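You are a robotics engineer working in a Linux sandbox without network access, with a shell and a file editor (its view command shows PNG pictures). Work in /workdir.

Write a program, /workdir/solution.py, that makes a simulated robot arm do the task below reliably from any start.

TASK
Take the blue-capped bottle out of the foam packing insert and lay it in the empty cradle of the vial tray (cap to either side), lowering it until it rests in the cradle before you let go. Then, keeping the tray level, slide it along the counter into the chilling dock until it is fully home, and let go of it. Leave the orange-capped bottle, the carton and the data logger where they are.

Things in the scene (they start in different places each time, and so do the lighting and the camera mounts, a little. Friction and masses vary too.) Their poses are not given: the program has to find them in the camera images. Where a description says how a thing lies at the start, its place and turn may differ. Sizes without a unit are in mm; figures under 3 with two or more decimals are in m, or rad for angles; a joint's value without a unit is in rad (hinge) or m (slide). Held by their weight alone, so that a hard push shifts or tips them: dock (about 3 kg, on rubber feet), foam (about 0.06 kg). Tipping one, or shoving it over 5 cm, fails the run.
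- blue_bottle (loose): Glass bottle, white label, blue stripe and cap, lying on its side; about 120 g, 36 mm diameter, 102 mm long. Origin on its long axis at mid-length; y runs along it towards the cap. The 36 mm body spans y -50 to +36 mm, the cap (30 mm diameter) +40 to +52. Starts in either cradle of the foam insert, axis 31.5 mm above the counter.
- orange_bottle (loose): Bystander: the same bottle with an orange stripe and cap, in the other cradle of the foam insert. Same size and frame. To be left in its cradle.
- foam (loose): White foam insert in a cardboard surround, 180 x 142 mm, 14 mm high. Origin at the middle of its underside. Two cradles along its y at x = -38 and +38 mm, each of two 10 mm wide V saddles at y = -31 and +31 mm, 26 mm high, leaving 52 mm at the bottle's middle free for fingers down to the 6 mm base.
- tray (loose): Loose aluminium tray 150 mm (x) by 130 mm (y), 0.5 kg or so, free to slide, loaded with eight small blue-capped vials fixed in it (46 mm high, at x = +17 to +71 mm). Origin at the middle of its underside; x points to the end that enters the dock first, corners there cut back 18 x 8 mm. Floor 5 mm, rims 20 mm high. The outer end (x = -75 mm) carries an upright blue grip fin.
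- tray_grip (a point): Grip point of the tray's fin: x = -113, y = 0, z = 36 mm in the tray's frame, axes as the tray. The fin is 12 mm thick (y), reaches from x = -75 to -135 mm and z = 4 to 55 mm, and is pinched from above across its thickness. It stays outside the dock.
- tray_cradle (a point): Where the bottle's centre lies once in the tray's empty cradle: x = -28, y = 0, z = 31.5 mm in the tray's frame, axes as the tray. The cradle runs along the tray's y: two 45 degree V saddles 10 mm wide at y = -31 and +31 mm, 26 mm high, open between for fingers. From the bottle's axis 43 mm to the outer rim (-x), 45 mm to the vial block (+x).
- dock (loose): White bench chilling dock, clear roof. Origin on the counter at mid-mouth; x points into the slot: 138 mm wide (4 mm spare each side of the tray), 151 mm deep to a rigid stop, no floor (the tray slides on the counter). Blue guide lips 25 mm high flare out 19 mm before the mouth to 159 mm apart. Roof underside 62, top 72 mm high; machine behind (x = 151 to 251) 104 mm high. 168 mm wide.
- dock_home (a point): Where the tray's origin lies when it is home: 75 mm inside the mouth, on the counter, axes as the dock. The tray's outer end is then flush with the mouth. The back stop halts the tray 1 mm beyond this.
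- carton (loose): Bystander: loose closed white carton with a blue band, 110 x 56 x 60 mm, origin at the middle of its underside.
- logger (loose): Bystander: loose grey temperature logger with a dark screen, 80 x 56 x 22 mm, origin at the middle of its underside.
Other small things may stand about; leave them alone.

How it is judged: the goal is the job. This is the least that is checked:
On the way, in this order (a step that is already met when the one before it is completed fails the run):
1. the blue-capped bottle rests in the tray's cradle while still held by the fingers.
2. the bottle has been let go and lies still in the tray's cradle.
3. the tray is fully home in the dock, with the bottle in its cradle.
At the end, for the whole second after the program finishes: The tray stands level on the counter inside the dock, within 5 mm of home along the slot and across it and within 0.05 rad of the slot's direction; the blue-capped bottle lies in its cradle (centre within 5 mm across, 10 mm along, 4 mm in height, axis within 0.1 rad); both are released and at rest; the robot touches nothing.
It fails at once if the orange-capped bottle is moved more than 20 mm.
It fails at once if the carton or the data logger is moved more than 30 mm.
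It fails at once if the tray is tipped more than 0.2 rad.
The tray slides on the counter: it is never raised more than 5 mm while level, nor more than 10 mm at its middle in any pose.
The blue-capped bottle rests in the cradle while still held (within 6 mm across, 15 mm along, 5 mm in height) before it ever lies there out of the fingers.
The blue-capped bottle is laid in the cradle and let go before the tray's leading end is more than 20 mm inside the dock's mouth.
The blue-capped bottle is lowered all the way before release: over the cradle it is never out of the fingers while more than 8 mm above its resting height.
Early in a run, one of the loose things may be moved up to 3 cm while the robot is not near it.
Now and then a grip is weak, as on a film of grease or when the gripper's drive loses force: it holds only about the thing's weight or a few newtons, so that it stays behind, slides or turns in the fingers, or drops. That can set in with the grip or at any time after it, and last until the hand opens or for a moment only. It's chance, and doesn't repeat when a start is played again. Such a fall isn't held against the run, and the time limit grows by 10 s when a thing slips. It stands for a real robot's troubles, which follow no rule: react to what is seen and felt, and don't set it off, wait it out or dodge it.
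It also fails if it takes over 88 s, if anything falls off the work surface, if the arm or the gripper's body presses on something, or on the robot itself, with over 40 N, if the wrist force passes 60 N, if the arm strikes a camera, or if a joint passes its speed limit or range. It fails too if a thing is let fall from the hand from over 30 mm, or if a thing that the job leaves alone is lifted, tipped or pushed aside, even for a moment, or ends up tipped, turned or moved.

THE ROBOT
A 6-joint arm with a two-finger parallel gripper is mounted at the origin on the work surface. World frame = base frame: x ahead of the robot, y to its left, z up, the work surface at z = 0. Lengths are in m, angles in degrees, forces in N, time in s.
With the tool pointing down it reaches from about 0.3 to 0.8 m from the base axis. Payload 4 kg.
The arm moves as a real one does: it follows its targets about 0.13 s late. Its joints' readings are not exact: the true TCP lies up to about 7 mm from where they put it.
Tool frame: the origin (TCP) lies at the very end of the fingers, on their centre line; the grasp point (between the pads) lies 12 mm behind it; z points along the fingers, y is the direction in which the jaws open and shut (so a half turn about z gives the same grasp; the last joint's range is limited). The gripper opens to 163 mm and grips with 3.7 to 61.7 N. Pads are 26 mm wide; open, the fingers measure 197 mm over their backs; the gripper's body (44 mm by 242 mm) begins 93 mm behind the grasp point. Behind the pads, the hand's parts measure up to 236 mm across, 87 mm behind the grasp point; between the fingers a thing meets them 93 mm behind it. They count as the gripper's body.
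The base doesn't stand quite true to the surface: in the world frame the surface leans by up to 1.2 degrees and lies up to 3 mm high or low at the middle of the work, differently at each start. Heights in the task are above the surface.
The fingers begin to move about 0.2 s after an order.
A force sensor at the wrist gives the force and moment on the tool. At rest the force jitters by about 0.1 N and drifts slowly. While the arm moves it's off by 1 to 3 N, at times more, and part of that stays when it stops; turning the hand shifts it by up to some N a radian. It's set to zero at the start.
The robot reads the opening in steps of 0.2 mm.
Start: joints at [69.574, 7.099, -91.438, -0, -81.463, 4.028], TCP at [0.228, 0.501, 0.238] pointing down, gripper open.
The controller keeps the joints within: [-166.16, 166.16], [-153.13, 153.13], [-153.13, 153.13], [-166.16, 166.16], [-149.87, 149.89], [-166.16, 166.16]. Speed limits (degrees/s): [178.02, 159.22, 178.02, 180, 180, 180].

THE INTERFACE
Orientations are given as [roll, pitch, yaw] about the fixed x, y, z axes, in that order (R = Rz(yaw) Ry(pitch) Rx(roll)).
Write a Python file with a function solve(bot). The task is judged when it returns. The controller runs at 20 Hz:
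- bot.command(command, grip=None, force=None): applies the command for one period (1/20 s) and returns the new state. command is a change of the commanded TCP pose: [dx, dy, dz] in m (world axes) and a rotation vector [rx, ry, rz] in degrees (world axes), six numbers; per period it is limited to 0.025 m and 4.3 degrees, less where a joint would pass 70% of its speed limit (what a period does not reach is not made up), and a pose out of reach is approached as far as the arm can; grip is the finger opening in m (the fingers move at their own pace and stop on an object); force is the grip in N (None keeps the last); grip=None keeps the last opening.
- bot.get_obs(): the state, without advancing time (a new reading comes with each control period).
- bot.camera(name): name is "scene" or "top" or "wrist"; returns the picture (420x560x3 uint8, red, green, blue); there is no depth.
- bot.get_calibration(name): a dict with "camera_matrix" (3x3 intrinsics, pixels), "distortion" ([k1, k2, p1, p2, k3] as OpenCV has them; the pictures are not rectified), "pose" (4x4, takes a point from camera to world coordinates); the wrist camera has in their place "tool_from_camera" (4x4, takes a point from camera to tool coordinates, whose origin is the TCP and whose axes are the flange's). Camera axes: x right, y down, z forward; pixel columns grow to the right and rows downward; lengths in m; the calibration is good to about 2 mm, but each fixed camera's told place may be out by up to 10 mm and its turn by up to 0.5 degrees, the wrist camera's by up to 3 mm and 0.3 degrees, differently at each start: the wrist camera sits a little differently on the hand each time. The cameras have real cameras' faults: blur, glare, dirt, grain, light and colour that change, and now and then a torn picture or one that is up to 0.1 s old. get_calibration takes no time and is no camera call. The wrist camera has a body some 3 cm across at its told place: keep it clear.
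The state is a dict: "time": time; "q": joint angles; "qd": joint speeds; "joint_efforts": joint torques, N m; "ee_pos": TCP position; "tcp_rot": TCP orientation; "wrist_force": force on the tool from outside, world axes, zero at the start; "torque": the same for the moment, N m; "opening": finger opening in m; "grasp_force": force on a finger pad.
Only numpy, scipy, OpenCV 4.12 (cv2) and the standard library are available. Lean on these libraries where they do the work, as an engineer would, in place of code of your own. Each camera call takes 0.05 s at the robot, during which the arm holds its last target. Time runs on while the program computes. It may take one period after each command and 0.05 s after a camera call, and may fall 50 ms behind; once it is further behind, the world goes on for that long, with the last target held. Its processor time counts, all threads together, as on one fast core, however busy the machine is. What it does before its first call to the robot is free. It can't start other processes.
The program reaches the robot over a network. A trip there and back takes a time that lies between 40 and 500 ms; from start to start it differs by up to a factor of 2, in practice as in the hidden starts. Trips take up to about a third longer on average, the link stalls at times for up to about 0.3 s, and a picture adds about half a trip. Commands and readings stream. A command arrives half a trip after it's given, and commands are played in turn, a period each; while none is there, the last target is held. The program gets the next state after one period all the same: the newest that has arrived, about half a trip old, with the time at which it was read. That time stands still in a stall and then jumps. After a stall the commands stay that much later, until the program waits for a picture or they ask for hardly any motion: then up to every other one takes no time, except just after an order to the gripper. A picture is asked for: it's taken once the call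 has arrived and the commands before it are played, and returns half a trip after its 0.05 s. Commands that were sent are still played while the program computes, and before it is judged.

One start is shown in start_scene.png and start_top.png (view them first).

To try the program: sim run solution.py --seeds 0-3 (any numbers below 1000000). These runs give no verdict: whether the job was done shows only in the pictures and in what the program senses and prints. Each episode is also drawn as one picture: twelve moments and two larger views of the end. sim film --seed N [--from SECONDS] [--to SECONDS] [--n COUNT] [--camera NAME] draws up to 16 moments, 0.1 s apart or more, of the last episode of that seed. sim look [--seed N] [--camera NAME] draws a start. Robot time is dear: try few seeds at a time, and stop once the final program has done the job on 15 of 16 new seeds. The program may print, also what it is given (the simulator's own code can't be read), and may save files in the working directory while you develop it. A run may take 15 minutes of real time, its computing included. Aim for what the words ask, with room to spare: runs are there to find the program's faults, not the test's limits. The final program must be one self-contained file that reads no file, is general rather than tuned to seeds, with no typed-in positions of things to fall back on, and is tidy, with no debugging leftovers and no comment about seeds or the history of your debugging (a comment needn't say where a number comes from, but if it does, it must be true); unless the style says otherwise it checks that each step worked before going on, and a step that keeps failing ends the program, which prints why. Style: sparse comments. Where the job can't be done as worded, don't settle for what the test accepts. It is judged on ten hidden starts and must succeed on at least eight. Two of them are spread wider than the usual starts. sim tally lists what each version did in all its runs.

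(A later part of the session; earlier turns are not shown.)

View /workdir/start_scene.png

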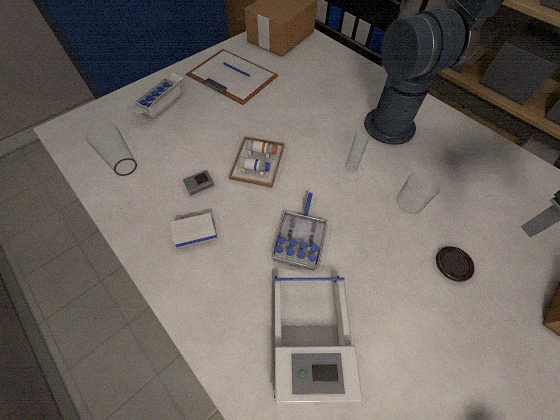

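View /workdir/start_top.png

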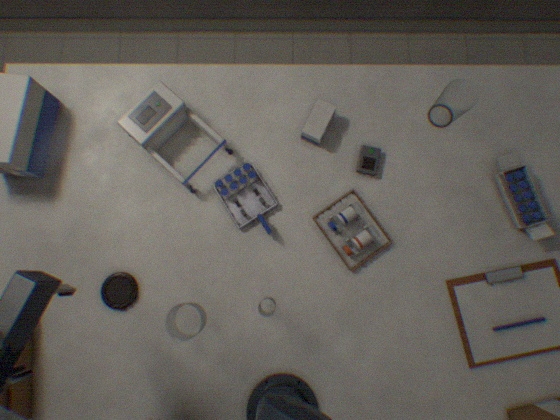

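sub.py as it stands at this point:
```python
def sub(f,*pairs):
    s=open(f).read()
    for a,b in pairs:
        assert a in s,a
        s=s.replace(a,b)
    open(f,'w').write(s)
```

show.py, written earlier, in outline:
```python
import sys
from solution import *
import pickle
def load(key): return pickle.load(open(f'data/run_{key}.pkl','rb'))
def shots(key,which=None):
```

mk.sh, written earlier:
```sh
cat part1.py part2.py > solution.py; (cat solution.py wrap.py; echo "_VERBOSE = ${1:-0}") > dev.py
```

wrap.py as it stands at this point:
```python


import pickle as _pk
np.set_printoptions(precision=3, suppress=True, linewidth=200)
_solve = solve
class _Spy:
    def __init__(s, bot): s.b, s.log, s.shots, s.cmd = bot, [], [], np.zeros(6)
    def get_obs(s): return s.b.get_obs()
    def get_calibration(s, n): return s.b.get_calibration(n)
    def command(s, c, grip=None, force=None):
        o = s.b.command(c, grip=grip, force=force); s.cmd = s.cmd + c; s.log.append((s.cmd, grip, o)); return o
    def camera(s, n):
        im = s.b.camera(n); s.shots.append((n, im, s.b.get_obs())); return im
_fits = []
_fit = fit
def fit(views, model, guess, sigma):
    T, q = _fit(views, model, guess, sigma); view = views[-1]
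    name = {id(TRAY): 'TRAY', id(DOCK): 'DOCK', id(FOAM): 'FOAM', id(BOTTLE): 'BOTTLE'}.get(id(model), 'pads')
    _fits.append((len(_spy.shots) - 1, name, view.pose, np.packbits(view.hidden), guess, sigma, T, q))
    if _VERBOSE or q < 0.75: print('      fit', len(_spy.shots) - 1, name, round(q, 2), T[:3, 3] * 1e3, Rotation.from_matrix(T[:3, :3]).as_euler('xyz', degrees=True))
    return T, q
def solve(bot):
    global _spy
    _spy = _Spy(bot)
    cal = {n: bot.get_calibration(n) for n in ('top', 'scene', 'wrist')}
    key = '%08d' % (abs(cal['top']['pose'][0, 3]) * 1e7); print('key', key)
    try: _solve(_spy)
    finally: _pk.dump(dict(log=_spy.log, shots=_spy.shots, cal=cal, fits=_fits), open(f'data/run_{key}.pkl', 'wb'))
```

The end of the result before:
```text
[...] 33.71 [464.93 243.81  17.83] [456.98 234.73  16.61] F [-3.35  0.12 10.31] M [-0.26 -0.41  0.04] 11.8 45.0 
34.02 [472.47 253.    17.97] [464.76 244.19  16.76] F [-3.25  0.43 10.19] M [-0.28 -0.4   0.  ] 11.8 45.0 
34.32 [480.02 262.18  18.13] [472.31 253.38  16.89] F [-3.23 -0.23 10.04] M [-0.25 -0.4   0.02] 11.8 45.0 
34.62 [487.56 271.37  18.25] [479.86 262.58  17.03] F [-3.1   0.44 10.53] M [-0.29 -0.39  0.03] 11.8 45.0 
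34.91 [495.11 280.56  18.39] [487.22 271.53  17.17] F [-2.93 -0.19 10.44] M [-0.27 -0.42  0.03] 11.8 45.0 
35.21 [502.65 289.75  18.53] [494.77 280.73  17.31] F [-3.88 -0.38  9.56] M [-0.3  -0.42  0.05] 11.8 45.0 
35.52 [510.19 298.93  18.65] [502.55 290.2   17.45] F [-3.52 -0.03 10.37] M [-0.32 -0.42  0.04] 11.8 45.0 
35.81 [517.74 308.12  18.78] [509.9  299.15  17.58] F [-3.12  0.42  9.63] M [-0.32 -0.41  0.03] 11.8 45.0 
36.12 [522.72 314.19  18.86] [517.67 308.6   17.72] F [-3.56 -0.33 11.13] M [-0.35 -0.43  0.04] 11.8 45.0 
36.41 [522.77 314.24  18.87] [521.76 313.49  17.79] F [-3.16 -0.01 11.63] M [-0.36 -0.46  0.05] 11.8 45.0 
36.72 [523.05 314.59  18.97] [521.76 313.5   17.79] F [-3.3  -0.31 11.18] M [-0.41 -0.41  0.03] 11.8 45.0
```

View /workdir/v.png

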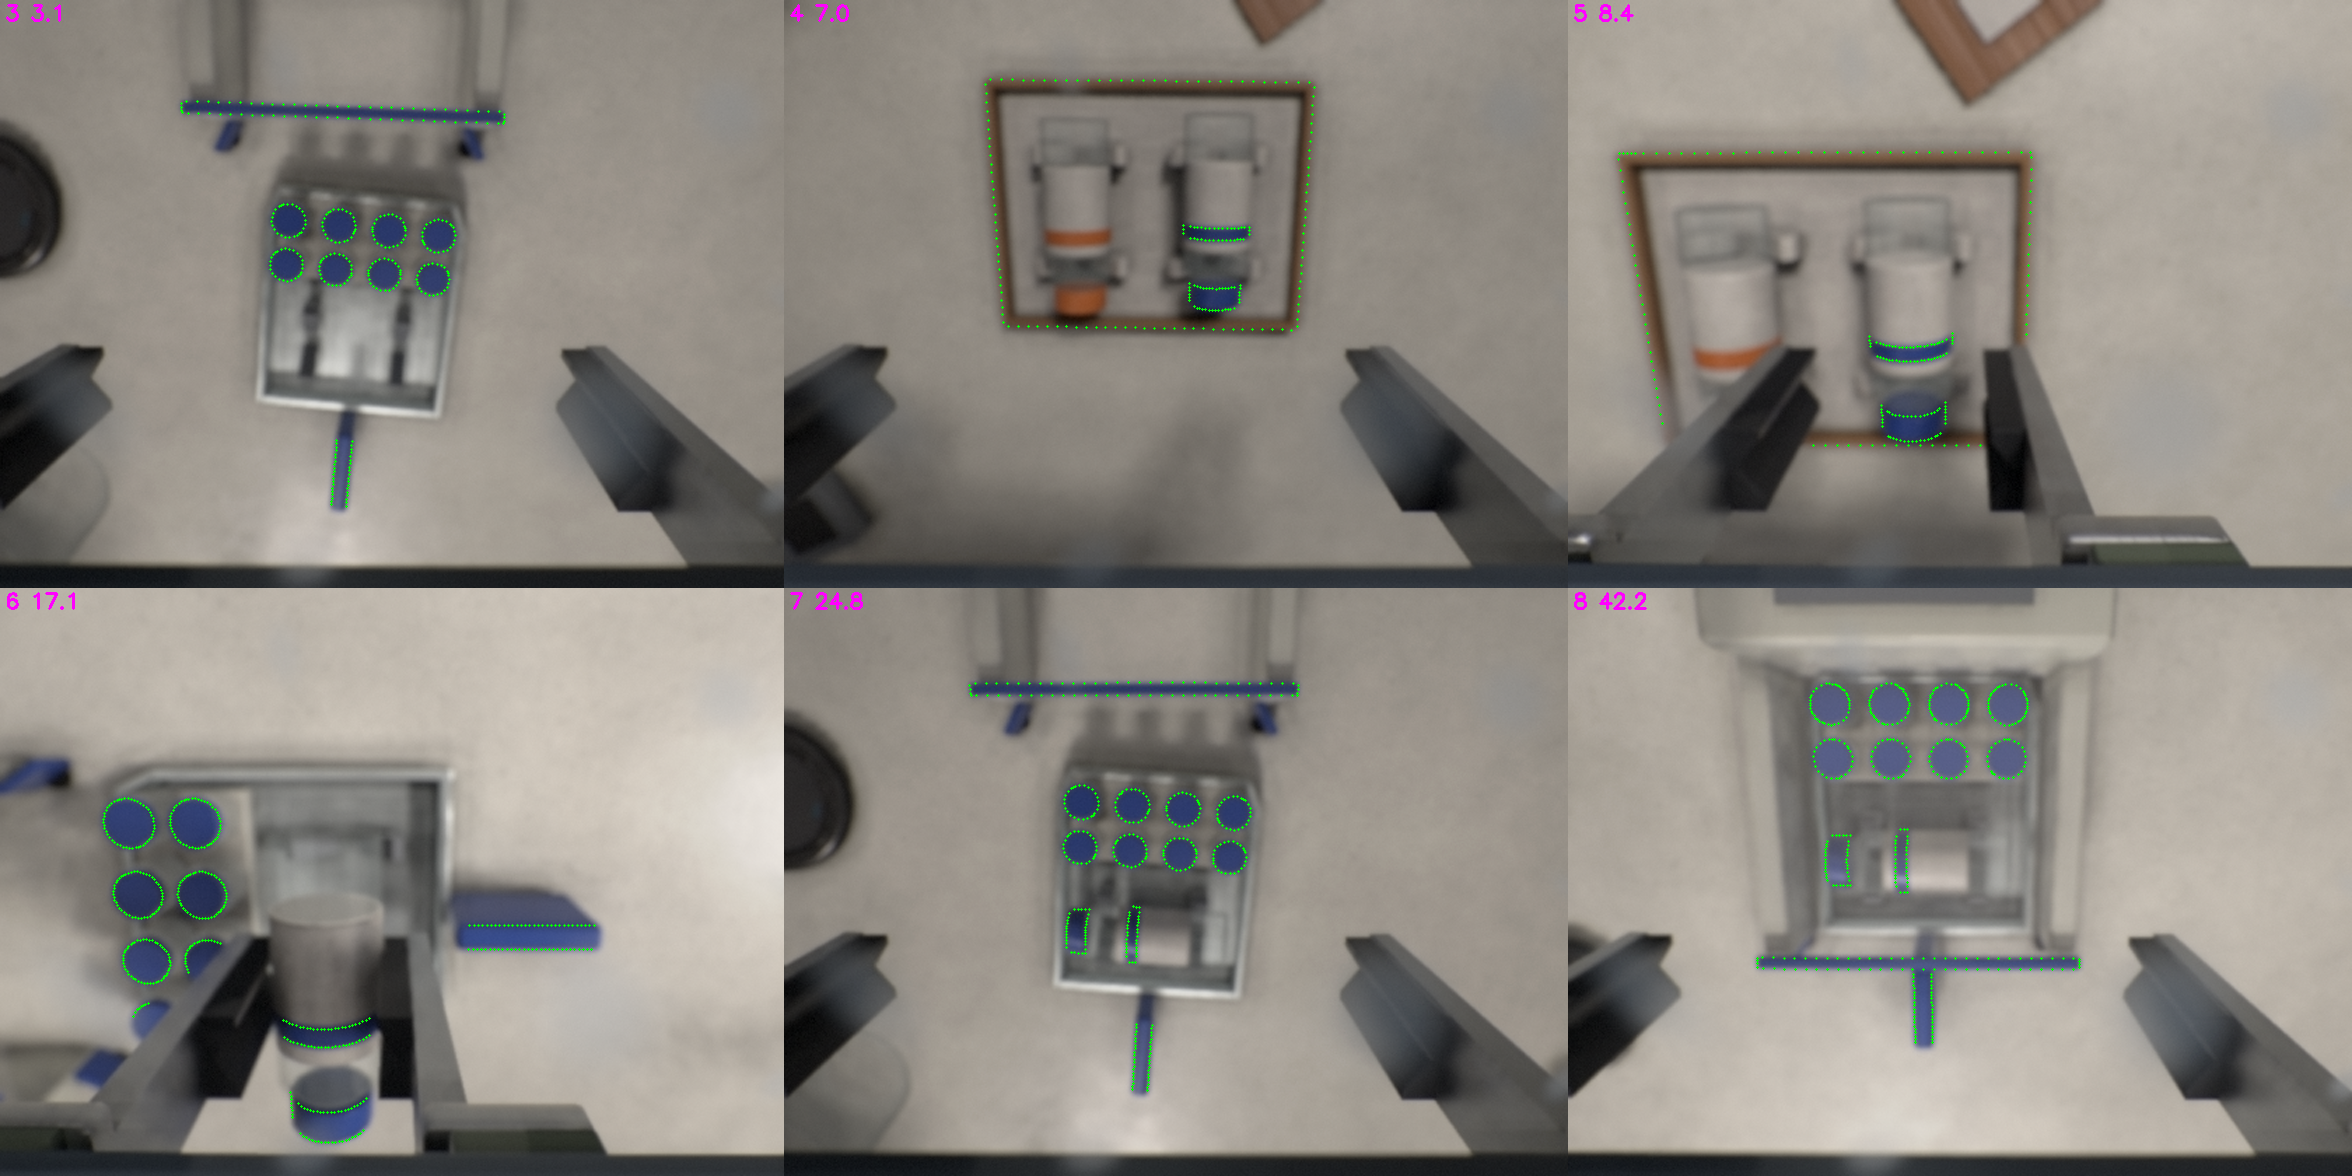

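```bash
cd /workdir; python3 - <<'E'
from sub import sub
sub('wrap.py',("""        o = s.b.command(c, grip=grip, force=force);""","""        if s.drop is not None:
            st = s.b.get_obs()
            if s.n is None and st['grasp_force'] > 20 and 0.033 < st['opening'] < 0.04: s.n = 0
            if s.n is not None:
                s.n += 1; k = s.n - int(s.drop * 20)
                if k == 0: grip = 0.039; print('   INDUCED DROP', st['time'], st['ee_pos'])
                if k == 4: grip = 0.0
        o = s.b.command(c, grip=grip, force=force);"""),
("s.cmd = bot, [], [], np.zeros(6)","s.cmd = bot, [], [], np.zeros(6); s.n = None; s.drop = _next_drop()"),
("class _Spy:","""def _next_drop():
    L = open('drops.txt').read().split()
    open('drops.txt', 'w').write(' '.join(L[1:]))
    return float(L[0]) if L else None
class _Spy:"""))
E
sh mk.sh 0; for p in "11 1.9" "12 2.6" "13 3.2" "14 1.2"; do set -- $p; echo $2 > drops.txt; sim run dev.py --seeds $1; done > out.txt; cat out.txt
```

```text
seed 11: ran (49.51 s, 1.71 s of it while the program computed)
  peaks (forces smoothed over 0.04 s; joint_speed as a share of its limit): {'wrist_N': 2.14, 'joint_speed': 0.27}
  printed:
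    key 03254704
      2.7 s  DBG tray in dock [-132.38    25.806  -12.025] plane [-0.001 -0.001 -0.008]
      7.2 s  DBG plan 15 0 58 0
       INDUCED DROP 12.0667 [ 0.478 -0.369  0.078]
     12.7 s  the bottle is not in the hand; looking for it
     14.0 s  DBG spot 1.00 [ 0.47  -0.348  0.02 ]
     16.4 s  DBG plan 15 0 58 0
     21.6 s  the bottle is not in the hand; looking for it
     24.4 s  DBG spot 1.00 [ 0.471 -0.344  0.021]
     26.7 s  DBG plan 15 0 58 0
     32.0 s  the bottle is not in the hand; looking for it
     34.7 s  DBG spot 1.00 [ 0.469 -0.347  0.021]
     37.3 s  DBG plan 15 0 58 0
     42.6 s  the bottle is not in the hand; looking for it
     45.3 s  DBG spot 1.00 [ 0.468 -0.344  0.021]
    Gave up: could not lay the bottle in the cradle
seed 11 drawn, picture: /workdir/pics/film_30_11.png
1 run
seed 12: ran (74.08 s, 1.71 s of it while the program computed)
  peaks (forces smoothed over 0.04 s; joint_speed as a share of its limit): {'wrist_N': 29.56, 'joint_speed': 0.36}
  printed:
    key 03319569
      2.5 s  DBG tray in dock [-128.377  -16.31   -12.373] plane [-0.001 -0.002 -0.005]
      7.2 s  DBG plan 15 0 58 0
       INDUCED DROP 12.7083 [ 0.501 -0.265  0.082]
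     13.4 s  the bottle is not in the hand; looking for it
     14.7 s  DBG spot 1.00 [ 0.52  -0.161  0.023]
     17.1 s  DBG plan 15 0 58 0
     26.7 s  DBG grip 0.93 [-0.188 -0.045 -0.641] [-0.319 -0.239  0.104]
     29.2 s  DBG touch [-1.461  1.093  3.418] at 4.1
     29.9 s  DBG rest [-1.707  1.603  4.842]
     34.4 s  DBG tray in dock [-127.587  -16.524  -12.003] plane [ 0.001 -0.01  -0.003]
     34.4 s  DBG seat [0.261 1.71  0.043] [-0.009  1.    -0.027]
     40.2 s  DBG give [0. 0. 0.]
     40.6 s  DBG blocked [-126.479   -0.645   -0.148] [ -7.153  -1.734 -27.011]
     44.6 s  DBG tray in dock [-124.469   -0.441   -0.219] plane [ 0.001 -0.01  -0.003]
     44.6 s  blocked: tray 199.5 mm short of home, -0.4 mm aside, -0.2 degrees askew; gripping again
     49.6 s  DBG give [0. 0. 0.]
     50.1 s  DBG blocked [-123.048   -0.392   -0.704] [ -6.838  -2.103 -24.43 ]
     54.4 s  DBG tray in dock [-120.759    0.526   -0.222] plane [ 0.001 -0.01  -0.004]
     54.4 s  blocked: tray 195.8 mm short of home, 0.5 mm aside, -0.2 degrees askew; gripping again
     59.2 s  DBG give [0. 0. 0.]
     64.3 s  DBG give [ 0.     0.    -1.988]
     69.0 s  DBG blocked [75.595 -3.655 -0.451] [ -7.511  -0.436 -12.438]
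     72.6 s  DBG tray in dock [76.182 -3.248 -0.013] plane [ 0.    -0.01  -0.003]
     72.6 s  DBG seat [ 0.034  1.547 -1.479] [-0.001  1.    -0.03 ]
     72.6 s  done: tray -1.2 mm short of home, -3.2 mm aside, -0.0 degrees askew
seed 12 drawn, picture: /workdir/pics/film_31_12.png
1 run
seed 13: ran (54.23 s, 1.48 s of it while the program computed)
  peaks (forces smoothed over 0.04 s; joint_speed as a share of its limit): {'wrist_N': 24.61, 'joint_speed': 0.37}
  printed:
    key 03781834
      3.2 s  DBG tray in dock [-133.531   27.328  -15.913] plane [-0.002  0.002 -0.002]
      7.5 s  DBG plan 15 0 58 0
       INDUCED DROP 13.7333 [ 0.548 -0.164  0.078]
     14.5 s  the bottle is not in the hand; looking for it
     16.0 s  DBG spot 1.00 [ 0.57  -0.061  0.023]
     18.7 s  DBG plan 15 0 58 0
     27.4 s  DBG grip 0.89 [ 0.039  0.096 -0.378] [-0.456 -0.321 -0.052]
     29.8 s  DBG touch [0.043 1.101 3.562] at 4.5
     30.5 s  DBG rest [-0.793  1.782  7.979]
     34.9 s  DBG tray in dock [-133.899   27.403  -16.124] plane [-0.008  0.005  0.001]
     34.9 s  DBG seat [-0.858  1.673 -2.399] [-0.006  1.    -0.006]
     41.4 s  DBG give [ 0.    -0.023 -1.679]
     46.8 s  DBG give [0.   0.   3.02]
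     49.2 s  DBG blocked [75.676  0.24  -1.998] [-7.076  0.656 -3.971]
     52.7 s  DBG tray in dock [75.969 -0.426 -0.071] plane [-0.009  0.004  0.002]
     52.7 s  DBG seat [ 0.284  1.517 -1.374] [-0.006  1.    -0.009]
     52.7 s  done: tray -1.0 mm short of home, -0.4 mm aside, -0.1 degrees askew
seed 13 drawn, picture: /workdir/pics/film_32_13.png
1 run
seed 14: ran (55.48 s, 1.32 s of it while the program computed)
  peaks (forces smoothed over 0.04 s; joint_speed as a share of its limit): {'wrist_N': 19.38, 'joint_speed': 0.36}
  printed:
    key 03496124
      3.2 s  DBG tray in dock [-122.367    2.49     7.053] plane [ 0.001 -0.    -0.005]
          fit 5 BOTTLE 0.74 [ 519.469 -176.335   29.698] [ -0.52   -0.646 -11.107]
      8.3 s  DBG plan 15 0 58 0
       INDUCED DROP 12.6083 [ 0.516 -0.176  0.025]
     13.3 s  the bottle is not in the hand; looking for it
     14.7 s  DBG spot 1.00 [ 0.513 -0.175  0.024]
     17.4 s  DBG plan 15 0 58 0
     26.9 s  DBG grip 0.95 [-0.034  0.23  -0.008] [ 0.015  0.047 -0.006]
     29.5 s  DBG touch [0.063 0.089 2.984] at 3.3
     30.2 s  DBG rest [-0.016 -0.269  3.68 ]
     34.5 s  DBG tray in dock [-121.984    2.498    7.129] plane [ 0.002 -0.01  -0.004]
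     34.5 s  DBG seat [ 0.124  0.754 -0.423] [-0.008  0.999 -0.036]
     39.9 s  DBG give [ 0.    0.   -0.73]
     45.0 s  DBG give [ 0.     0.    -1.119]
     50.2 s  DBG blocked [75.746 -2.841 -0.133] [ -8.009   1.353 -10.875]
     53.8 s  DBG tray in dock [76.243 -2.573 -0.157] plane [ 0.001 -0.01  -0.004]
     53.8 s  DBG seat [ 0.076  0.832 -1.543] [-0.003  0.999 -0.033]
     53.8 s  done: tray -1.2 mm short of home, -2.6 mm aside, -0.2 degrees askew
seed 14 drawn, picture: /workdir/pics/film_33_14.png
1 run
```

```bash
cd /workdir; python3 show.py 03254704 s 5 6 7 8 9 10; python3 show.py 03254704 16.3 22 4; python3 - <<'E'
from show import *
d=load('03254704')
for f in d['fits']:
    if f[1]=='BOTTLE': print(f[0],f[6][:3,3]*1e3,f[6][:3,1],round(f[7],2))
E
echo; python3 show.py 03319569 37.5 41.5 3; echo; python3 show.py 03496124 44.5 50.5 6
```

View /workdir/v.png

```text
16.51 [ 494.35 -328.07   85.58] [ 494.66 -328.31   87.17] F [ 0.04 -0.12  0.19] M [-0.   -0.01  0.  ] 160.0 0.0 0.058
16.71 [ 487.21 -334.97   85.64] [ 494.31 -328.11   85.84] F [-0.32 -0.3   0.36] M [ 0.   -0.03 -0.01] 160.0 0.0 
16.90 [ 476.13 -345.68   85.74] [ 490.09 -334.04   85.8 ] F [-1.21  1.13  0.61] M [ 0.04 -0.04 -0.  ] 137.0 0.0 
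17.12 [ 475.91 -345.9    85.74] [ 476.6  -345.69   85.58] F [ 0.24 -0.54  0.05] M [-0.02  0.   -0.01] 94.7 0.0 
17.31 [ 475.91 -345.9    85.74] [ 476.01 -346.3    85.94] F [ 0.23 -0.04 -0.03] M [ 0.01 -0.02 -0.02] 61.0 0.0 0.058
17.51 [ 475.91 -345.9    85.71] [ 475.94 -346.26   85.87] F [ 0.15  0.   -0.09] M [-0.01 -0.02  0.  ] 58.1 0.0 
17.71 [ 475.9  -345.91   83.33] [ 475.69 -346.1    85.61] F [ 0.16  0.25 -0.16] M [-0.   -0.04 -0.01] 57.9 0.0 
17.92 [ 475.89 -345.98   73.87] [ 476.43 -346.56   84.74] F [-0.11 -0.33  0.92] M [ 0.01 -0.    0.  ] 57.9 0.0 
18.12 [ 475.87 -346.08   60.67] [ 476.31 -346.46   75.07] F [ 0.61 -0.87  0.46] M [-0.01 -0.   -0.  ] 57.9 0.0 
18.31 [ 475.85 -346.18   47.3 ] [ 475.58 -345.97   60.84] F [ 0.06 -0.66 -0.57] M [-0.02 -0.    0.02] 57.9 0.0 
18.51 [ 475.83 -346.28   34.1 ] [ 475.73 -346.28   47.81] F [ 0.03 -0.65 -0.16] M [-0.   -0.01  0.  ] 57.9 0.0 
18.71 [ 475.81 -346.35   24.65] [ 475.4  -346.11   35.24] F [-0.14  0.17 -0.68] M [-0.   -0.01 -0.01] 57.9 0.0 
18.92 [ 475.81 -346.37   22.27] [ 476.49 -346.83   31.55] F [-0.28  0.16  1.14] M [0.02 0.   0.02] 57.9 0.0 
19.11 [ 475.81 -346.37   21.47] [ 475.5  -346.2    23.45] F [-0.38 -0.96  0.19] M [-0.01 -0.03  0.  ] 57.9 0.0 
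19.31 [ 475.81 -346.38   19.93] [ 475.74 -346.34   21.73] F [-0.12  0.47  0.4 ] M [ 0.01 -0.01  0.  ] 57.9 0.0 
19.52 [ 475.81 -346.4    18.39] [ 476.13 -346.57   20.68] F [-0.31 -0.04  0.4 ] M [-0.01 -0.01  0.01] 57.9 0.0 
19.71 [ 475.8  -346.41   16.85] [ 475.77 -346.35   18.71] F [ 0.06 -0.1   0.12] M [ 0.01  0.   -0.  ] 57.9 0.0 
19.91 [ 475.8  -346.42   15.31] [ 475.84 -346.39   17.24] F [0.39 0.19 0.24] M [-0.01 -0.01  0.  ] 57.9 0.0 
20.11 [ 475.8  -346.43   13.77] [ 475.84 -346.38   15.69] F [-0.02  0.25 -0.16] M [ 0.01 -0.01 -0.  ] 57.9 0.0 
20.31 [ 475.8  -346.44   12.33] [ 475.78 -346.48   14.16] F [-0.11  0.07  0.01] M [ 0.01 -0.01 -0.  ] 57.9 0.0 
20.52 [ 475.8  -346.44   12.24] [ 475.77 -346.47   12.59] F [-0.08 -0.14  0.16] M [ 0.02 -0.01  0.01] 57.9 0.0 
20.71 [ 475.8  -346.44   12.24] [ 475.73 -346.44   12.14] F [-0.09 -0.19  0.19] M [-0.01 -0.   -0.01] 57.9 0.0 
20.92 [ 475.8  -346.44   12.24] [ 475.79 -346.49   12.14] F [ 0.39 -0.29  0.25] M [-0.01  0.06 -0.03] 48.7 25.0 
21.12 [ 475.8  -346.44   12.24] [ 475.8  -346.49   12.14] F [ 0.28 -0.2   0.31] M [-0.02  0.06 -0.01] 48.1 25.0 
21.31 [ 475.8  -346.44   12.24] [ 475.8  -346.49   12.14] F [ 0.21 -0.12  0.25] M [-0.    0.07 -0.03] 48.1 25.0 
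21.52 [ 475.8  -346.44   12.24] [ 475.8  -346.49   12.14] F [ 0.03 -0.17  0.17] M [-0.01 -0.   -0.  ] 54.1 0.0 
21.72 [ 475.8  -346.44   12.24] [ 475.79 -346.48   12.14] F [ 0.   -0.21  0.07] M [ 0.03 -0.01  0.01] 57.9 0.0 
21.91 [ 475.8  -346.44   12.62] [ 475.79 -346.48   12.14] F [-0.2  -0.33  0.18] M [ 0.01 -0.02  0.01] 57.9 0.0 
4 [ 477.37 -369.11   28.86] [-0.  1. -0.] 0.92
5 [ 477.42 -368.81   26.65] [-0.01  1.   -0.01] 0.95
7 [ 475.37 -345.49   24.71] [ 0.    1.   -0.02] 0.99
8 [ 476.38 -345.13   26.04] [ 0.    1.   -0.03] 0.9
8 [ 475.65 -346.29   28.61] [-0.    1.   -0.05] 0.86
10 [ 475.14 -345.43   24.95] [-0.    1.   -0.02] 0.96
11 [ 475.14 -344.9    24.94] [ 0.    1.   -0.03] 0.78
11 [ 474.93 -346.23   28.28] [ 0.    1.   -0.05] 0.87
13 [ 473.68 -345.68   24.95] [-0.01  1.   -0.02] 0.97
14 [ 473.48 -345.3    25.38] [-0.01  1.   -0.04] 0.88
14 [ 473.35 -346.54   28.45] [-0.01  1.   -0.05] 0.92
16 [ 472.2  -345.99   24.92] [-0.02  1.   -0.02] 1.0
17 [ 472.33 -345.28   24.47] [-0.01  1.   -0.03] 0.82
17 [ 472.05 -346.68   27.96] [-0.02  1.   -0.05] 0.9

37.54 [373.07 203.58  11.83] [373.   203.79  25.78] F [-0.2   0.53  0.51] M [ 0.01  0.   -0.01] 50.0 0.0 
37.69 [373.07 203.58  11.66] [372.83 203.46  17.2 ] F [-0.63  0.38  0.15] M [-0.   -0.01 -0.02] 50.0 0.0 
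37.83 [373.07 203.58  11.66] [372.79 203.41  12.91] F [-0.52 -0.2   0.14] M [ 0.01  0.02 -0.01] 50.0 0.0 
37.98 [373.07 203.58  11.66] [373.18 203.68  12.19] F [-0.23  0.37  0.09] M [ 0.01  0.01 -0.01] 50.0 0.0 
38.14 [373.07 203.58  11.66] [373.28 203.75  12.18] F [-0.14  0.48  0.05] M [ 0.01  0.01 -0.03] 50.0 0.0 0.0
38.28 [373.07 203.58  11.66] [373.29 203.76  12.18] F [-0.27  0.2   0.09] M [-0.01  0.02 -0.02] 50.0 0.0 
38.34 [373.07 203.58  11.66] [373.29 203.76  12.18] F [-0.21  0.19  0.07] M [ 0.    0.02 -0.01] 50.0 0.0 
38.59 [373.07 203.58  11.66] [373.29 203.76  12.18] F [-0.33  0.34  0.02] M [-0.    0.02 -0.02] 20.6 0.0 
38.74 [373.07 203.58  11.66] [373.32 203.67  12.17] F [0.24 1.79 2.76] M [ 0.04  0.11 -0.14] 11.8 45.0 
38.88 [373.07 203.58  11.66] [373.32 203.67  12.17] F [-0.41  2.04  4.64] M [ 0.06  0.   -0.13] 11.8 45.0 
39.03 [373.17 203.41  11.66] [373.32 203.67  12.16] F [-1.25  2.25  7.82] M [ 0.11 -0.16 -0.12] 11.8 45.0 
39.18 [373.6  202.66  11.67] [373.32 203.66  12.16] F [-1.17  0.88  7.81] M [-0.13 -0.14  0.06] 11.8 44.9 
39.33 [374.12 201.75  11.68] [373.63 203.14  12.17] F [-0.53 -1.15  7.51] M [-0.41  0.01  0.12] 11.8 44.9 
39.48 [374.65 200.83  11.69] [374.12 202.26  12.18] F [-0.43 -0.54  8.1 ] M [-0.4   0.    0.09] 11.8 44.9 
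39.64 [375.18 199.91  11.7 ] [374.66 201.29  12.19] F [-0.61 -0.54  8.95] M [-0.4   0.02  0.11] 11.8 44.9 
39.79 [375.7  198.99  11.71] [375.17 200.36  12.19] F [-0.49 -0.49  9.26] M [-0.39  0.05  0.12] 11.8 44.9 
39.92 [376.23 198.08  11.72] [375.61 199.54  12.2 ] F [-0.15 -0.08  9.15] M [-0.4   0.05  0.12] 11.8 44.9 
40.09 [376.66 197.33  11.73] [376.19 198.53  12.2 ] F [-0.12  1.02  9.91] M [-0.37  0.01  0.11] 11.8 44.9 
40.24 [376.76 197.16  11.73] [376.7  197.71  12.2 ] F [-0.22  0.5   9.91] M [-0.36  0.07  0.09] 11.8 44.9 
40.39 [377.5  198.02  11.72] [376.93 197.29  12.2 ] F [-0.19  0.03  9.17] M [-0.38  0.09  0.1 ] 11.8 44.9 
40.54 [380.64 201.68  11.72] [376.9  197.12  11.99] F [-4.25  1.89 22.43] M [ 0.04 -0.3   0.1 ] 11.8 44.9 
40.68 [382.89 204.26  11.87] [378.9  198.24  12.01] F [-6.49  2.43 23.93] M [ 0.04 -0.82 -0.06] 11.8 44.9 
40.84 [379.18 199.45  11.68] [383.25 201.36  11.93] F [-5.94  1.7  26.24] M [-0.03 -0.75 -0.05] 11.8 44.9 
40.98 [377.83 197.7   11.61] [383.4  201.47  12.07] F [ 3.97 -0.17 10.36] M [-0.36  0.87  0.01] 11.8 44.9 
41.13 [377.83 197.7   11.61] [380.09 199.2   12.04] F [ 2.74 -0.11 11.71] M [-0.3   0.83  0.01] 11.8 44.9 
41.29 [377.83 197.7   11.61] [379.39 198.72  12.04] F [ 3.33 -0.12 12.13] M [-0.24  0.86  0.03] 11.8 44.9 0.04
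41.43 [377.83 197.7   11.61] [379.39 198.72  12.04] F [ 3.36 -0.16 11.98] M [-0.24  0.87  0.01] 11.8 44.9 

44.51 [577.29 251.91  13.26] [572.77 237.26  11.78] F [-3.45  0.65  9.61] M [ 0.   -0.51  0.  ] 11.8 45.0 
44.68 [582.18 262.36  13.17] [575.77 243.54  11.72] F [-4.04 -0.04  8.54] M [-0.01 -0.49 -0.02] 11.8 45.0 
45.11 [583.19 264.52  13.19] [581.36 255.37  11.62] F [-2.86  0.39  8.7 ] M [-0.02 -0.45  0.02] 11.8 45.0 
45.41 [583.19 264.52  13.19] [583.75 259.98  11.57] F [-3.09 -0.27  9.81] M [-0.11 -0.5   0.02] 11.8 45.0 
45.71 [583.19 264.52  13.19] [583.75 259.98  11.57] F [-3.17 -0.26  9.66] M [-0.1  -0.49  0.01] 11.8 45.0 
46.00 [583.19 264.52  13.19] [583.75 259.98  11.57] F [-3.16 -0.24  9.79] M [-0.08 -0.49 -0.01] 11.8 45.0 
46.31 [583.19 264.52  13.19] [583.75 259.98  11.56] F [-3.07 -0.37  9.77] M [-0.1  -0.49 -0.  ] 11.8 45.0 
46.61 [583.19 264.52  13.19] [583.75 259.98  11.57] F [-3.16 -0.18  9.64] M [-0.11 -0.49  0.01] 11.8 45.0 
46.91 [583.38 264.93  13.18] [583.75 259.98  11.57] F [-3.11 -0.35  9.59] M [-0.07 -0.5  -0.01] 11.8 45.0 
47.21 [583.76 265.73  13.18] [583.83 260.29  11.57] F [-3.18 -0.02  8.6 ] M [-0.05 -0.49  0.04] 11.8 45.0 
47.51 [584.14 266.54  13.17] [584.2  261.14  11.56] F [-3.14 -0.24  9.08] M [-0.02 -0.49 -0.  ] 11.8 45.0 
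47.80 [584.51 267.35  13.16] [584.57 261.92  11.55] F [-3.31 -0.27  9.18] M [ 0.   -0.49  0.  ] 11.8 45.0 
48.11 [584.89 268.16  13.15] [584.96 262.75  11.55] F [-3.17 -0.09  8.87] M [-0.  -0.5  0. ] 11.8 45.0 
48.41 [585.27 268.97  13.15] [585.34 263.55  11.53] F [-3.35 -0.06  8.63] M [-0.   -0.48 -0.02] 11.8 45.0 
48.70 [585.65 269.77  13.14] [585.72 264.33  11.53] F [-3.15 -0.29  8.8 ] M [ 0.01 -0.46 -0.01] 11.8 45.0 
49.01 [586.02 270.58  13.13] [586.11 265.16  11.52] F [-3.21 -0.23  8.93] M [ 0.01 -0.48 -0.01] 11.8 45.0 
49.31 [586.4  271.39  13.13] [586.5  265.96  11.52] F [-2.85 -0.33  8.57] M [-0.01 -0.49 -0.02] 11.8 45.0 
49.61 [586.78 272.2   13.12] [586.89 266.76  11.51] F [-3.19 -0.25  8.56] M [-0.01 -0.49 -0.  ] 11.8 45.0 
49.89 [587.16 273.01  13.11] [587.25 267.52  11.5 ] F [-3.29 -0.11  8.71] M [ 0.   -0.48 -0.01] 11.8 45.0 
50.21 [587.54 273.81  13.11] [587.35 267.77  11.49] F [-7.8  -1.54 10.79] M [-0.34 -1.32 -0.03] 11.8 45.0
```

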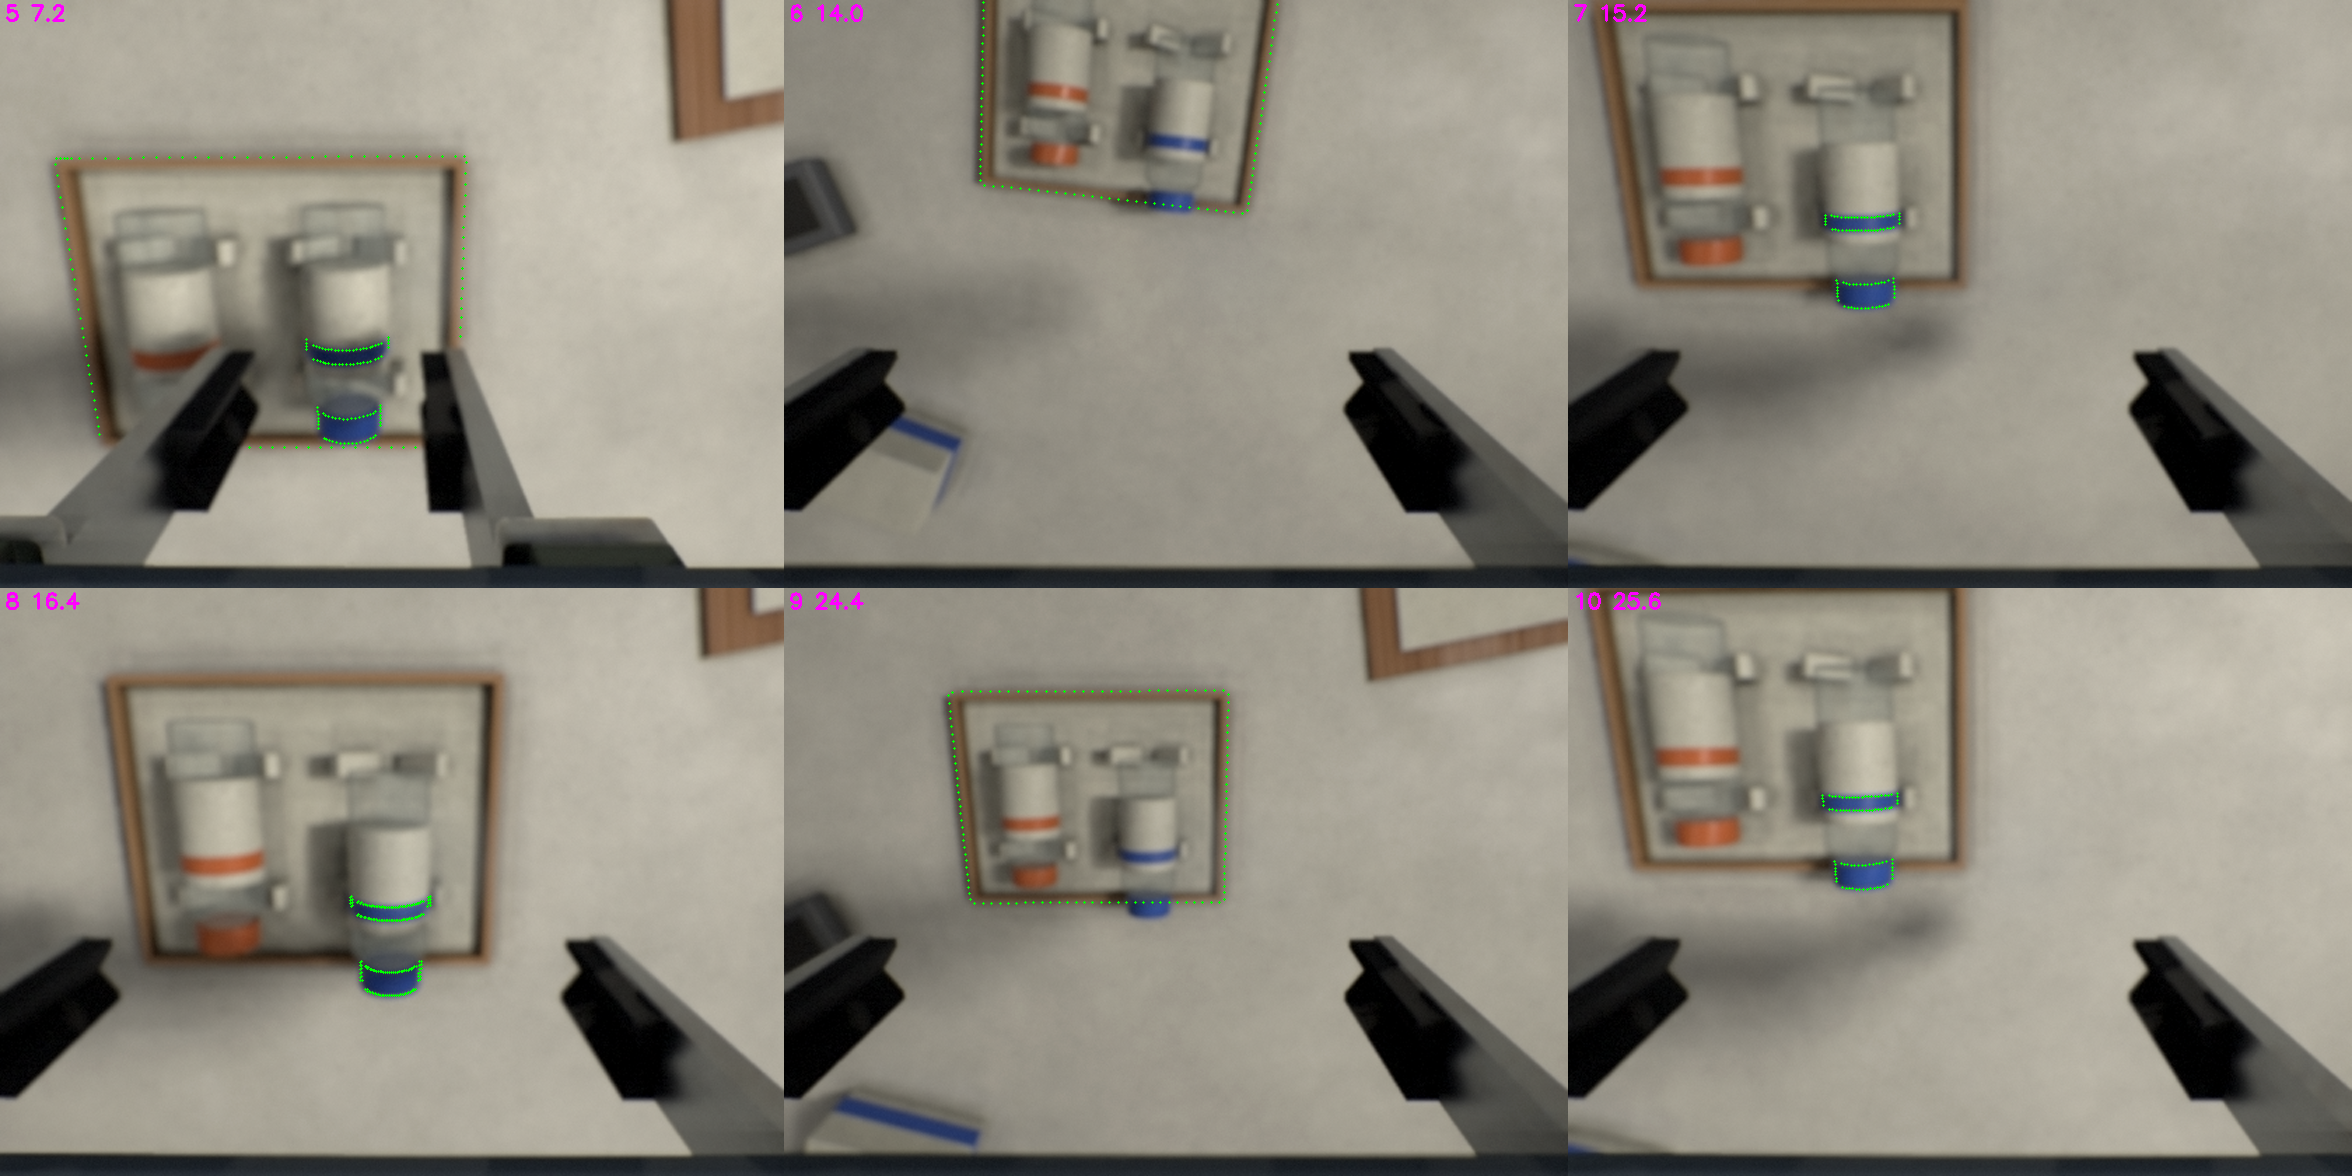

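```bash
cd /workdir; python3 - <<'E'
from show import *
for key in ('03496124','03319569'):
    d=load(key);L=d['log'];p0=L[0][2]['ee_pos'];last=-9
    for i in range(12,len(L)):
        c,g,o=L[i]
        if np.abs(L[i][0]-L[i-6][0]).max()<3e-4 and np.abs(o['qd']).max()<.5 and o['time']-last>1.2:
            last=o['time'];print(key,round(last,1),(o['ee_pos']-c[:3]-p0)*1e3,o['wrist_force'],o['q'])
E
python3 show.py 03496124 39 45.2 4
```

```text
03496124 6.5 [-0.2   0.38 -0.31] [-0.09  0.42  0.01] [ -9.37  15.24 -93.08   0.   -71.64  90.6 ]
03496124 8.0 [0.25 0.11 0.22] [0.37 0.44 0.07] [ -13.39   14.54 -102.56   -0.5   -62.72   88.01]
03496124 9.2 [-0.27 -0.23  0.18] [0.27 0.31 0.14] [ -14.41   14.54 -102.56   -0.54  -62.66   86.94]
03496124 10.9 [0.12 0.33 0.2 ] [0.02 0.66 0.13] [ -14.41   19.47 -104.13   -0.54  -56.16   86.94]
03496124 15.9 [0.1  0.16 0.34] [-0.1   0.13 -0.1 ] [  -7.75    7.3  -105.92   -0.48  -66.55   98.44]
03496124 17.2 [-0.31  1.19  0.27] [-0.02  0.3   0.14] [-12.46  16.08 -98.83  -0.48 -64.85  93.69]
03496124 18.4 [ 1.3  -0.41  0.84] [ 0.18  0.13 -0.2 ] [ -14.56   13.5  -101.85   -0.55  -64.35   86.47]
03496124 21.9 [-0.08 -0.11  0.15] [0.37 0.26 0.02] [ -14.63   19.39 -104.21   -0.6   -56.22   86.48]
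03496124 26.6 [-0.3 -0.6  0.2] [ 0.15  0.06 -1.69] [ 20.68  18.43 -97.54   0.62 -65.72  38.47]
03496124 28.9 [0.06 0.08 0.33] [ 0.   -0.19 -1.76] [ 20.6   23.36 -99.07   0.73 -59.27  38.07]
03496124 30.1 [ 0.06  0.07 -0.41] [-0.13 -0.76  2.26] [ 20.6   23.49 -99.09   0.73 -59.12  38.07]
03496124 34.7 [-0.02 -0.03 -0.08] [ 0.26  0.11 -0.08] [ 25.03  16.47 -87.19  -0.58 -76.46 -39.82]
03496124 36.0 [0.77 1.33 1.27] [-0.21  0.11 -0.04] [  14.32   10.24 -106.91   -0.65  -62.75  -57.57]
03496124 38.0 [ 0.1  -0.02  0.22] [0.26 0.09 0.34] [  14.13   15.84 -108.94   -0.7   -55.22  -57.57]
03496124 45.4 [ 0.56 -4.54 -1.62] [-1.1  -2.79  9.84] [ 27.84  32.44 -86.88  -0.78 -60.89 -36.5 ]
03496124 46.6 [ 0.56 -4.54 -1.62] [-1.2  -2.82  9.67] [ 27.84  32.44 -86.88  -0.78 -60.89 -36.5 ]
03496124 50.7 [ 0.09 -0.16 -0.1 ] [-3.38 -1.38 13.26] [ 28.3   33.5  -85.37  -0.8  -61.51 -35.99]
03319569 2.3 [-0.81 -0.12  0.14] [-0.48  0.05  0.15] [ 36.94  10.89 -93.09   0.   -76.05 -13.08]
03319569 5.5 [-0.57  0.78 -0.41] [-0.17  0.21 -0.28] [-28.5   10.47 -98.66  -0.1  -70.93  61.55]
03319569 7.3 [0.   0.14 0.56] [-0.04  0.52  0.19] [-30.2   21.63 -93.55  -0.55 -64.56  58.18]
03319569 9.8 [0.24 0.21 0.51] [-0.22  0.12  0.28] [-31.05  26.71 -94.13  -0.5  -58.86  57.33]
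03319569 14.5 [-0.79 -0.75 -0.79] [-0.28  0.14  0.3 ] [  -4.27    0.67 -103.02   -0.62  -76.34   69.37]
03319569 18.0 [ 0.2  -0.39  1.25] [-0.39  0.3   0.27] [ -12.82   12.33 -103.18   -0.59  -64.38   65.82]
03319569 21.4 [0.02 0.33 0.21] [-0.08  0.34  0.23] [ -12.82   19.46 -105.61   -0.67  -54.95   65.88]
03319569 28.8 [0.16 0.1  0.74] [-1.66 -1.09  5.29] [  33.17   15.01 -109.6     2.21  -55.95   84.88]
03319569 30.0 [0.48 0.32 0.08] [-3.54  0.49 10.01] [  33.17   15.07 -109.59    2.21  -55.84   84.88]
03319569 34.2 [ 0.52 -0.58  0.67] [-0.23 -0.02  0.1 ] [ 37.36  10.41 -93.63  -0.5  -76.18 -11.78]
03319569 35.9 [0.55 0.98 0.95] [-0.45  0.22  0.16] [  34.4    -3.93 -121.9    -0.59  -62.26   -2.77]
03319569 38.0 [0.11 0.1  0.53] [-0.41  0.16  0.09] [  34.26    2.53 -124.22   -0.64  -53.51   -2.72]
03319569 41.2 [1.57 1.03 0.43] [ 2.14  2.12 11.8 ] [  33.29    2.88 -123.89   -0.74  -53.33  -15.47]
03319569 44.9 [0.12 0.05 0.6 ] [-0.29  0.02 -0.02] [ 37.4   10.49 -94.1   -0.52 -75.66 -11.84]
03319569 46.3 [-0.78  0.54  0.18] [-0.3  -0.07  0.34] [  33.59   -3.5  -121.63   -0.52  -62.24  -15.32]
03319569 48.3 [0.1  0.1  0.52] [-0.29  0.29  0.29] [  33.45    3.01 -123.77   -0.65  -53.53  -15.32]
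03319569 50.9 [1.83 1.44 0.82] [ 2.02  3.23 14.41] [  33.53    3.46 -123.34   -0.71  -53.37  -15.28]
03319569 54.2 [ 0.66 -0.43  0.81] [-0.42  0.15 -0.2 ] [ 37.39  10.65 -94.43  -0.54 -75.22 -11.79]
03319569 56.0 [-0.75  0.59  0.27] [-0.3   0.47  0.26] [  33.79   -2.95 -121.11   -0.52  -62.17  -15.09]
03319569 58.0 [0.15 0.14 0.53] [-0.28 -0.17  0.05] [  33.64    3.54 -123.24   -0.65  -53.5   -15.09]
03319569 64.6 [ 1.06 -3.99 -1.24] [-2.52 -2.34 10.68] [ 38.08  29.05 -91.8   -0.7  -59.55 -10.66]
03319569 65.8 [ 1.06 -3.99 -1.24] [-2.75 -2.43 10.69] [ 38.08  29.05 -91.8   -0.7  -59.55 -10.66]
03319569 69.5 [ 0.26 -0.07  0.66] [-6.55 -5.01 16.31] [ 38.21  30.16 -90.25  -0.71 -60.2  -10.53]
03319569 72.4 [ 1.35 -0.57  0.89] [-0.72  0.04  0.32] [ 39.52  31.77 -71.82  -0.51 -76.65  -9.62]
39.00 [512.23  85.62  12.91] [512.51  85.63  13.12] F [-0.06  0.01  3.34] M [ 0.09 -0.01  0.03] 11.8 45.0 
39.21 [510.43  86.3   12.9 ] [512.51  85.62  13.11] F [-0.32  1.02  7.12] M [ 0.3  -0.08  0.02] 11.8 45.0 
39.41 [506.86  87.65  12.91] [512.18  85.54  12.91] F [ 0.47  1.11 18.81] M [ 0.26  0.53 -0.22] 11.8 45.0 
39.61 [503.29  89.    13.27] [510.36  85.28  12.9 ] F [ 1.68 -1.96 16.77] M [-0.17  0.65 -0.08] 11.8 45.0 
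39.81 [501.48  89.69  13.53] [506.66  86.1   12.97] F [ 0.72 -3.26 14.31] M [-0.42  0.37  0.02] 11.8 45.0 
40.01 [501.93  90.74  13.65] [503.51  87.02  13.01] F [ 1.23 -2.58 11.08] M [-0.5   0.28  0.06] 11.8 45.0 
40.19 [504.82  96.91  13.66] [502.95  87.21  13.03] F [-2.07 -2.03 12.33] M [-0.33 -0.28  0.01] 11.8 45.0 
40.41 [508.19 104.12  13.8 ] [503.22  90.48  12.98] F [-4.93 -0.27 15.25] M [-0.01 -0.8   0.03] 11.8 45.0 
40.61 [511.56 111.33  14.02] [506.51  97.59  12.93] F [-4.68  0.69 15.78] M [ 0.06 -0.76 -0.01] 11.8 45.0 
40.80 [514.93 118.54  14.21] [509.63 104.45  12.91] F [-4.9  -0.32 13.16] M [ 0.01 -0.71  0.01] 11.8 45.0 
41.01 [518.3  125.75  14.29] [512.96 111.9   12.86] F [-3.97  0.5  11.67] M [ 0.   -0.61 -0.01] 11.8 45.0 
41.20 [521.67 132.96  14.28] [516.11 118.75  12.81] F [-3.24 -0.19  9.82] M [ 0.   -0.56  0.01] 11.8 45.0 
41.40 [525.04 140.17  14.22] [519.46 125.91  12.76] F [-3.43  0.3   8.95] M [-0.   -0.52 -0.01] 11.8 45.0 
41.61 [528.41 147.38  14.15] [523.02 133.37  12.69] F [-3.32  0.22 10.4 ] M [-0.01 -0.52  0.01] 11.8 45.0 
41.81 [531.79 154.59  14.1 ] [526.45 140.53  12.63] F [-3.28 -0.03  9.68] M [-0.04 -0.51 -0.  ] 11.8 45.0 
42.01 [535.16 161.8   14.04] [529.87 147.7   12.57] F [-3.3   0.43  9.72] M [-0.03 -0.52  0.01] 11.8 45.0 
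42.20 [538.53 169.01  13.98] [533.15 154.56  12.51] F [-3.46  0.16  9.37] M [-0.01 -0.53  0.01] 11.8 45.0 
42.40 [541.9  176.22  13.92] [536.58 161.73  12.45] F [-3.03 -0.33  9.7 ] M [-0.01 -0.52 -0.01] 11.8 45.0 
42.61 [545.27 183.42  13.86] [540.15 169.19  12.39] F [-3.18  0.65  9.46] M [-0.03 -0.53 -0.  ] 11.8 45.0 
42.81 [548.64 190.63  13.79] [543.58 176.35  12.32] F [-3.72 -0.54  9.18] M [-0.03 -0.52  0.  ] 11.8 45.0 
43.00 [552.01 197.84  13.73] [546.87 183.22  12.26] F [-3.93 -0.23  9.62] M [ 0.   -0.51 -0.01] 11.8 45.0 
43.20 [555.38 205.05  13.67] [550.3  190.39  12.2 ] F [-4.46 -0.27  8.86] M [ 0.   -0.51  0.  ] 11.8 45.0 
43.41 [558.75 212.26  13.61] [553.88 197.85  12.13] F [-3.37 -0.3   8.52] M [-0.02 -0.5   0.01] 11.8 45.0 
43.61 [562.12 219.47  13.54] [557.31 205.01  12.07] F [-2.96 -0.47  9.78] M [-0.03 -0.53  0.01] 11.8 45.0 
43.80 [565.49 226.68  13.48] [560.6  211.88  12.01] F [-3.26  0.24  9.49] M [-0.02 -0.52 -0.01] 11.8 45.0 
44.01 [568.87 233.89  13.42] [564.18 219.35  11.94] F [-3.48  0.59  9.23] M [-0.02 -0.52  0.01] 11.8 45.0 
44.19 [572.24 241.09  13.36] [567.33 225.92  11.88] F [-3.71  0.15  8.66] M [-0.02 -0.5   0.02] 11.8 45.0 
44.41 [575.61 248.3   13.3 ] [571.05 233.68  11.81] F [-3.39 -0.07  8.6 ] M [-0.01 -0.51  0.  ] 11.8 45.0 
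44.60 [578.98 255.51  13.23] [574.34 240.55  11.75] F [-3.14  0.77  9.13] M [-0.02 -0.51  0.02] 11.8 45.0 
44.68 [582.18 262.36  13.17] [575.77 243.54  11.72] F [-4.04 -0.04  8.54] M [-0.01 -0.49 -0.02] 11.8 45.0 
45.01 [583.19 264.52  13.19] [580.46 253.11  11.63] F [-3.45  0.12 10.12] M [-0.04 -0.57  0.01] 11.8 45.0
```

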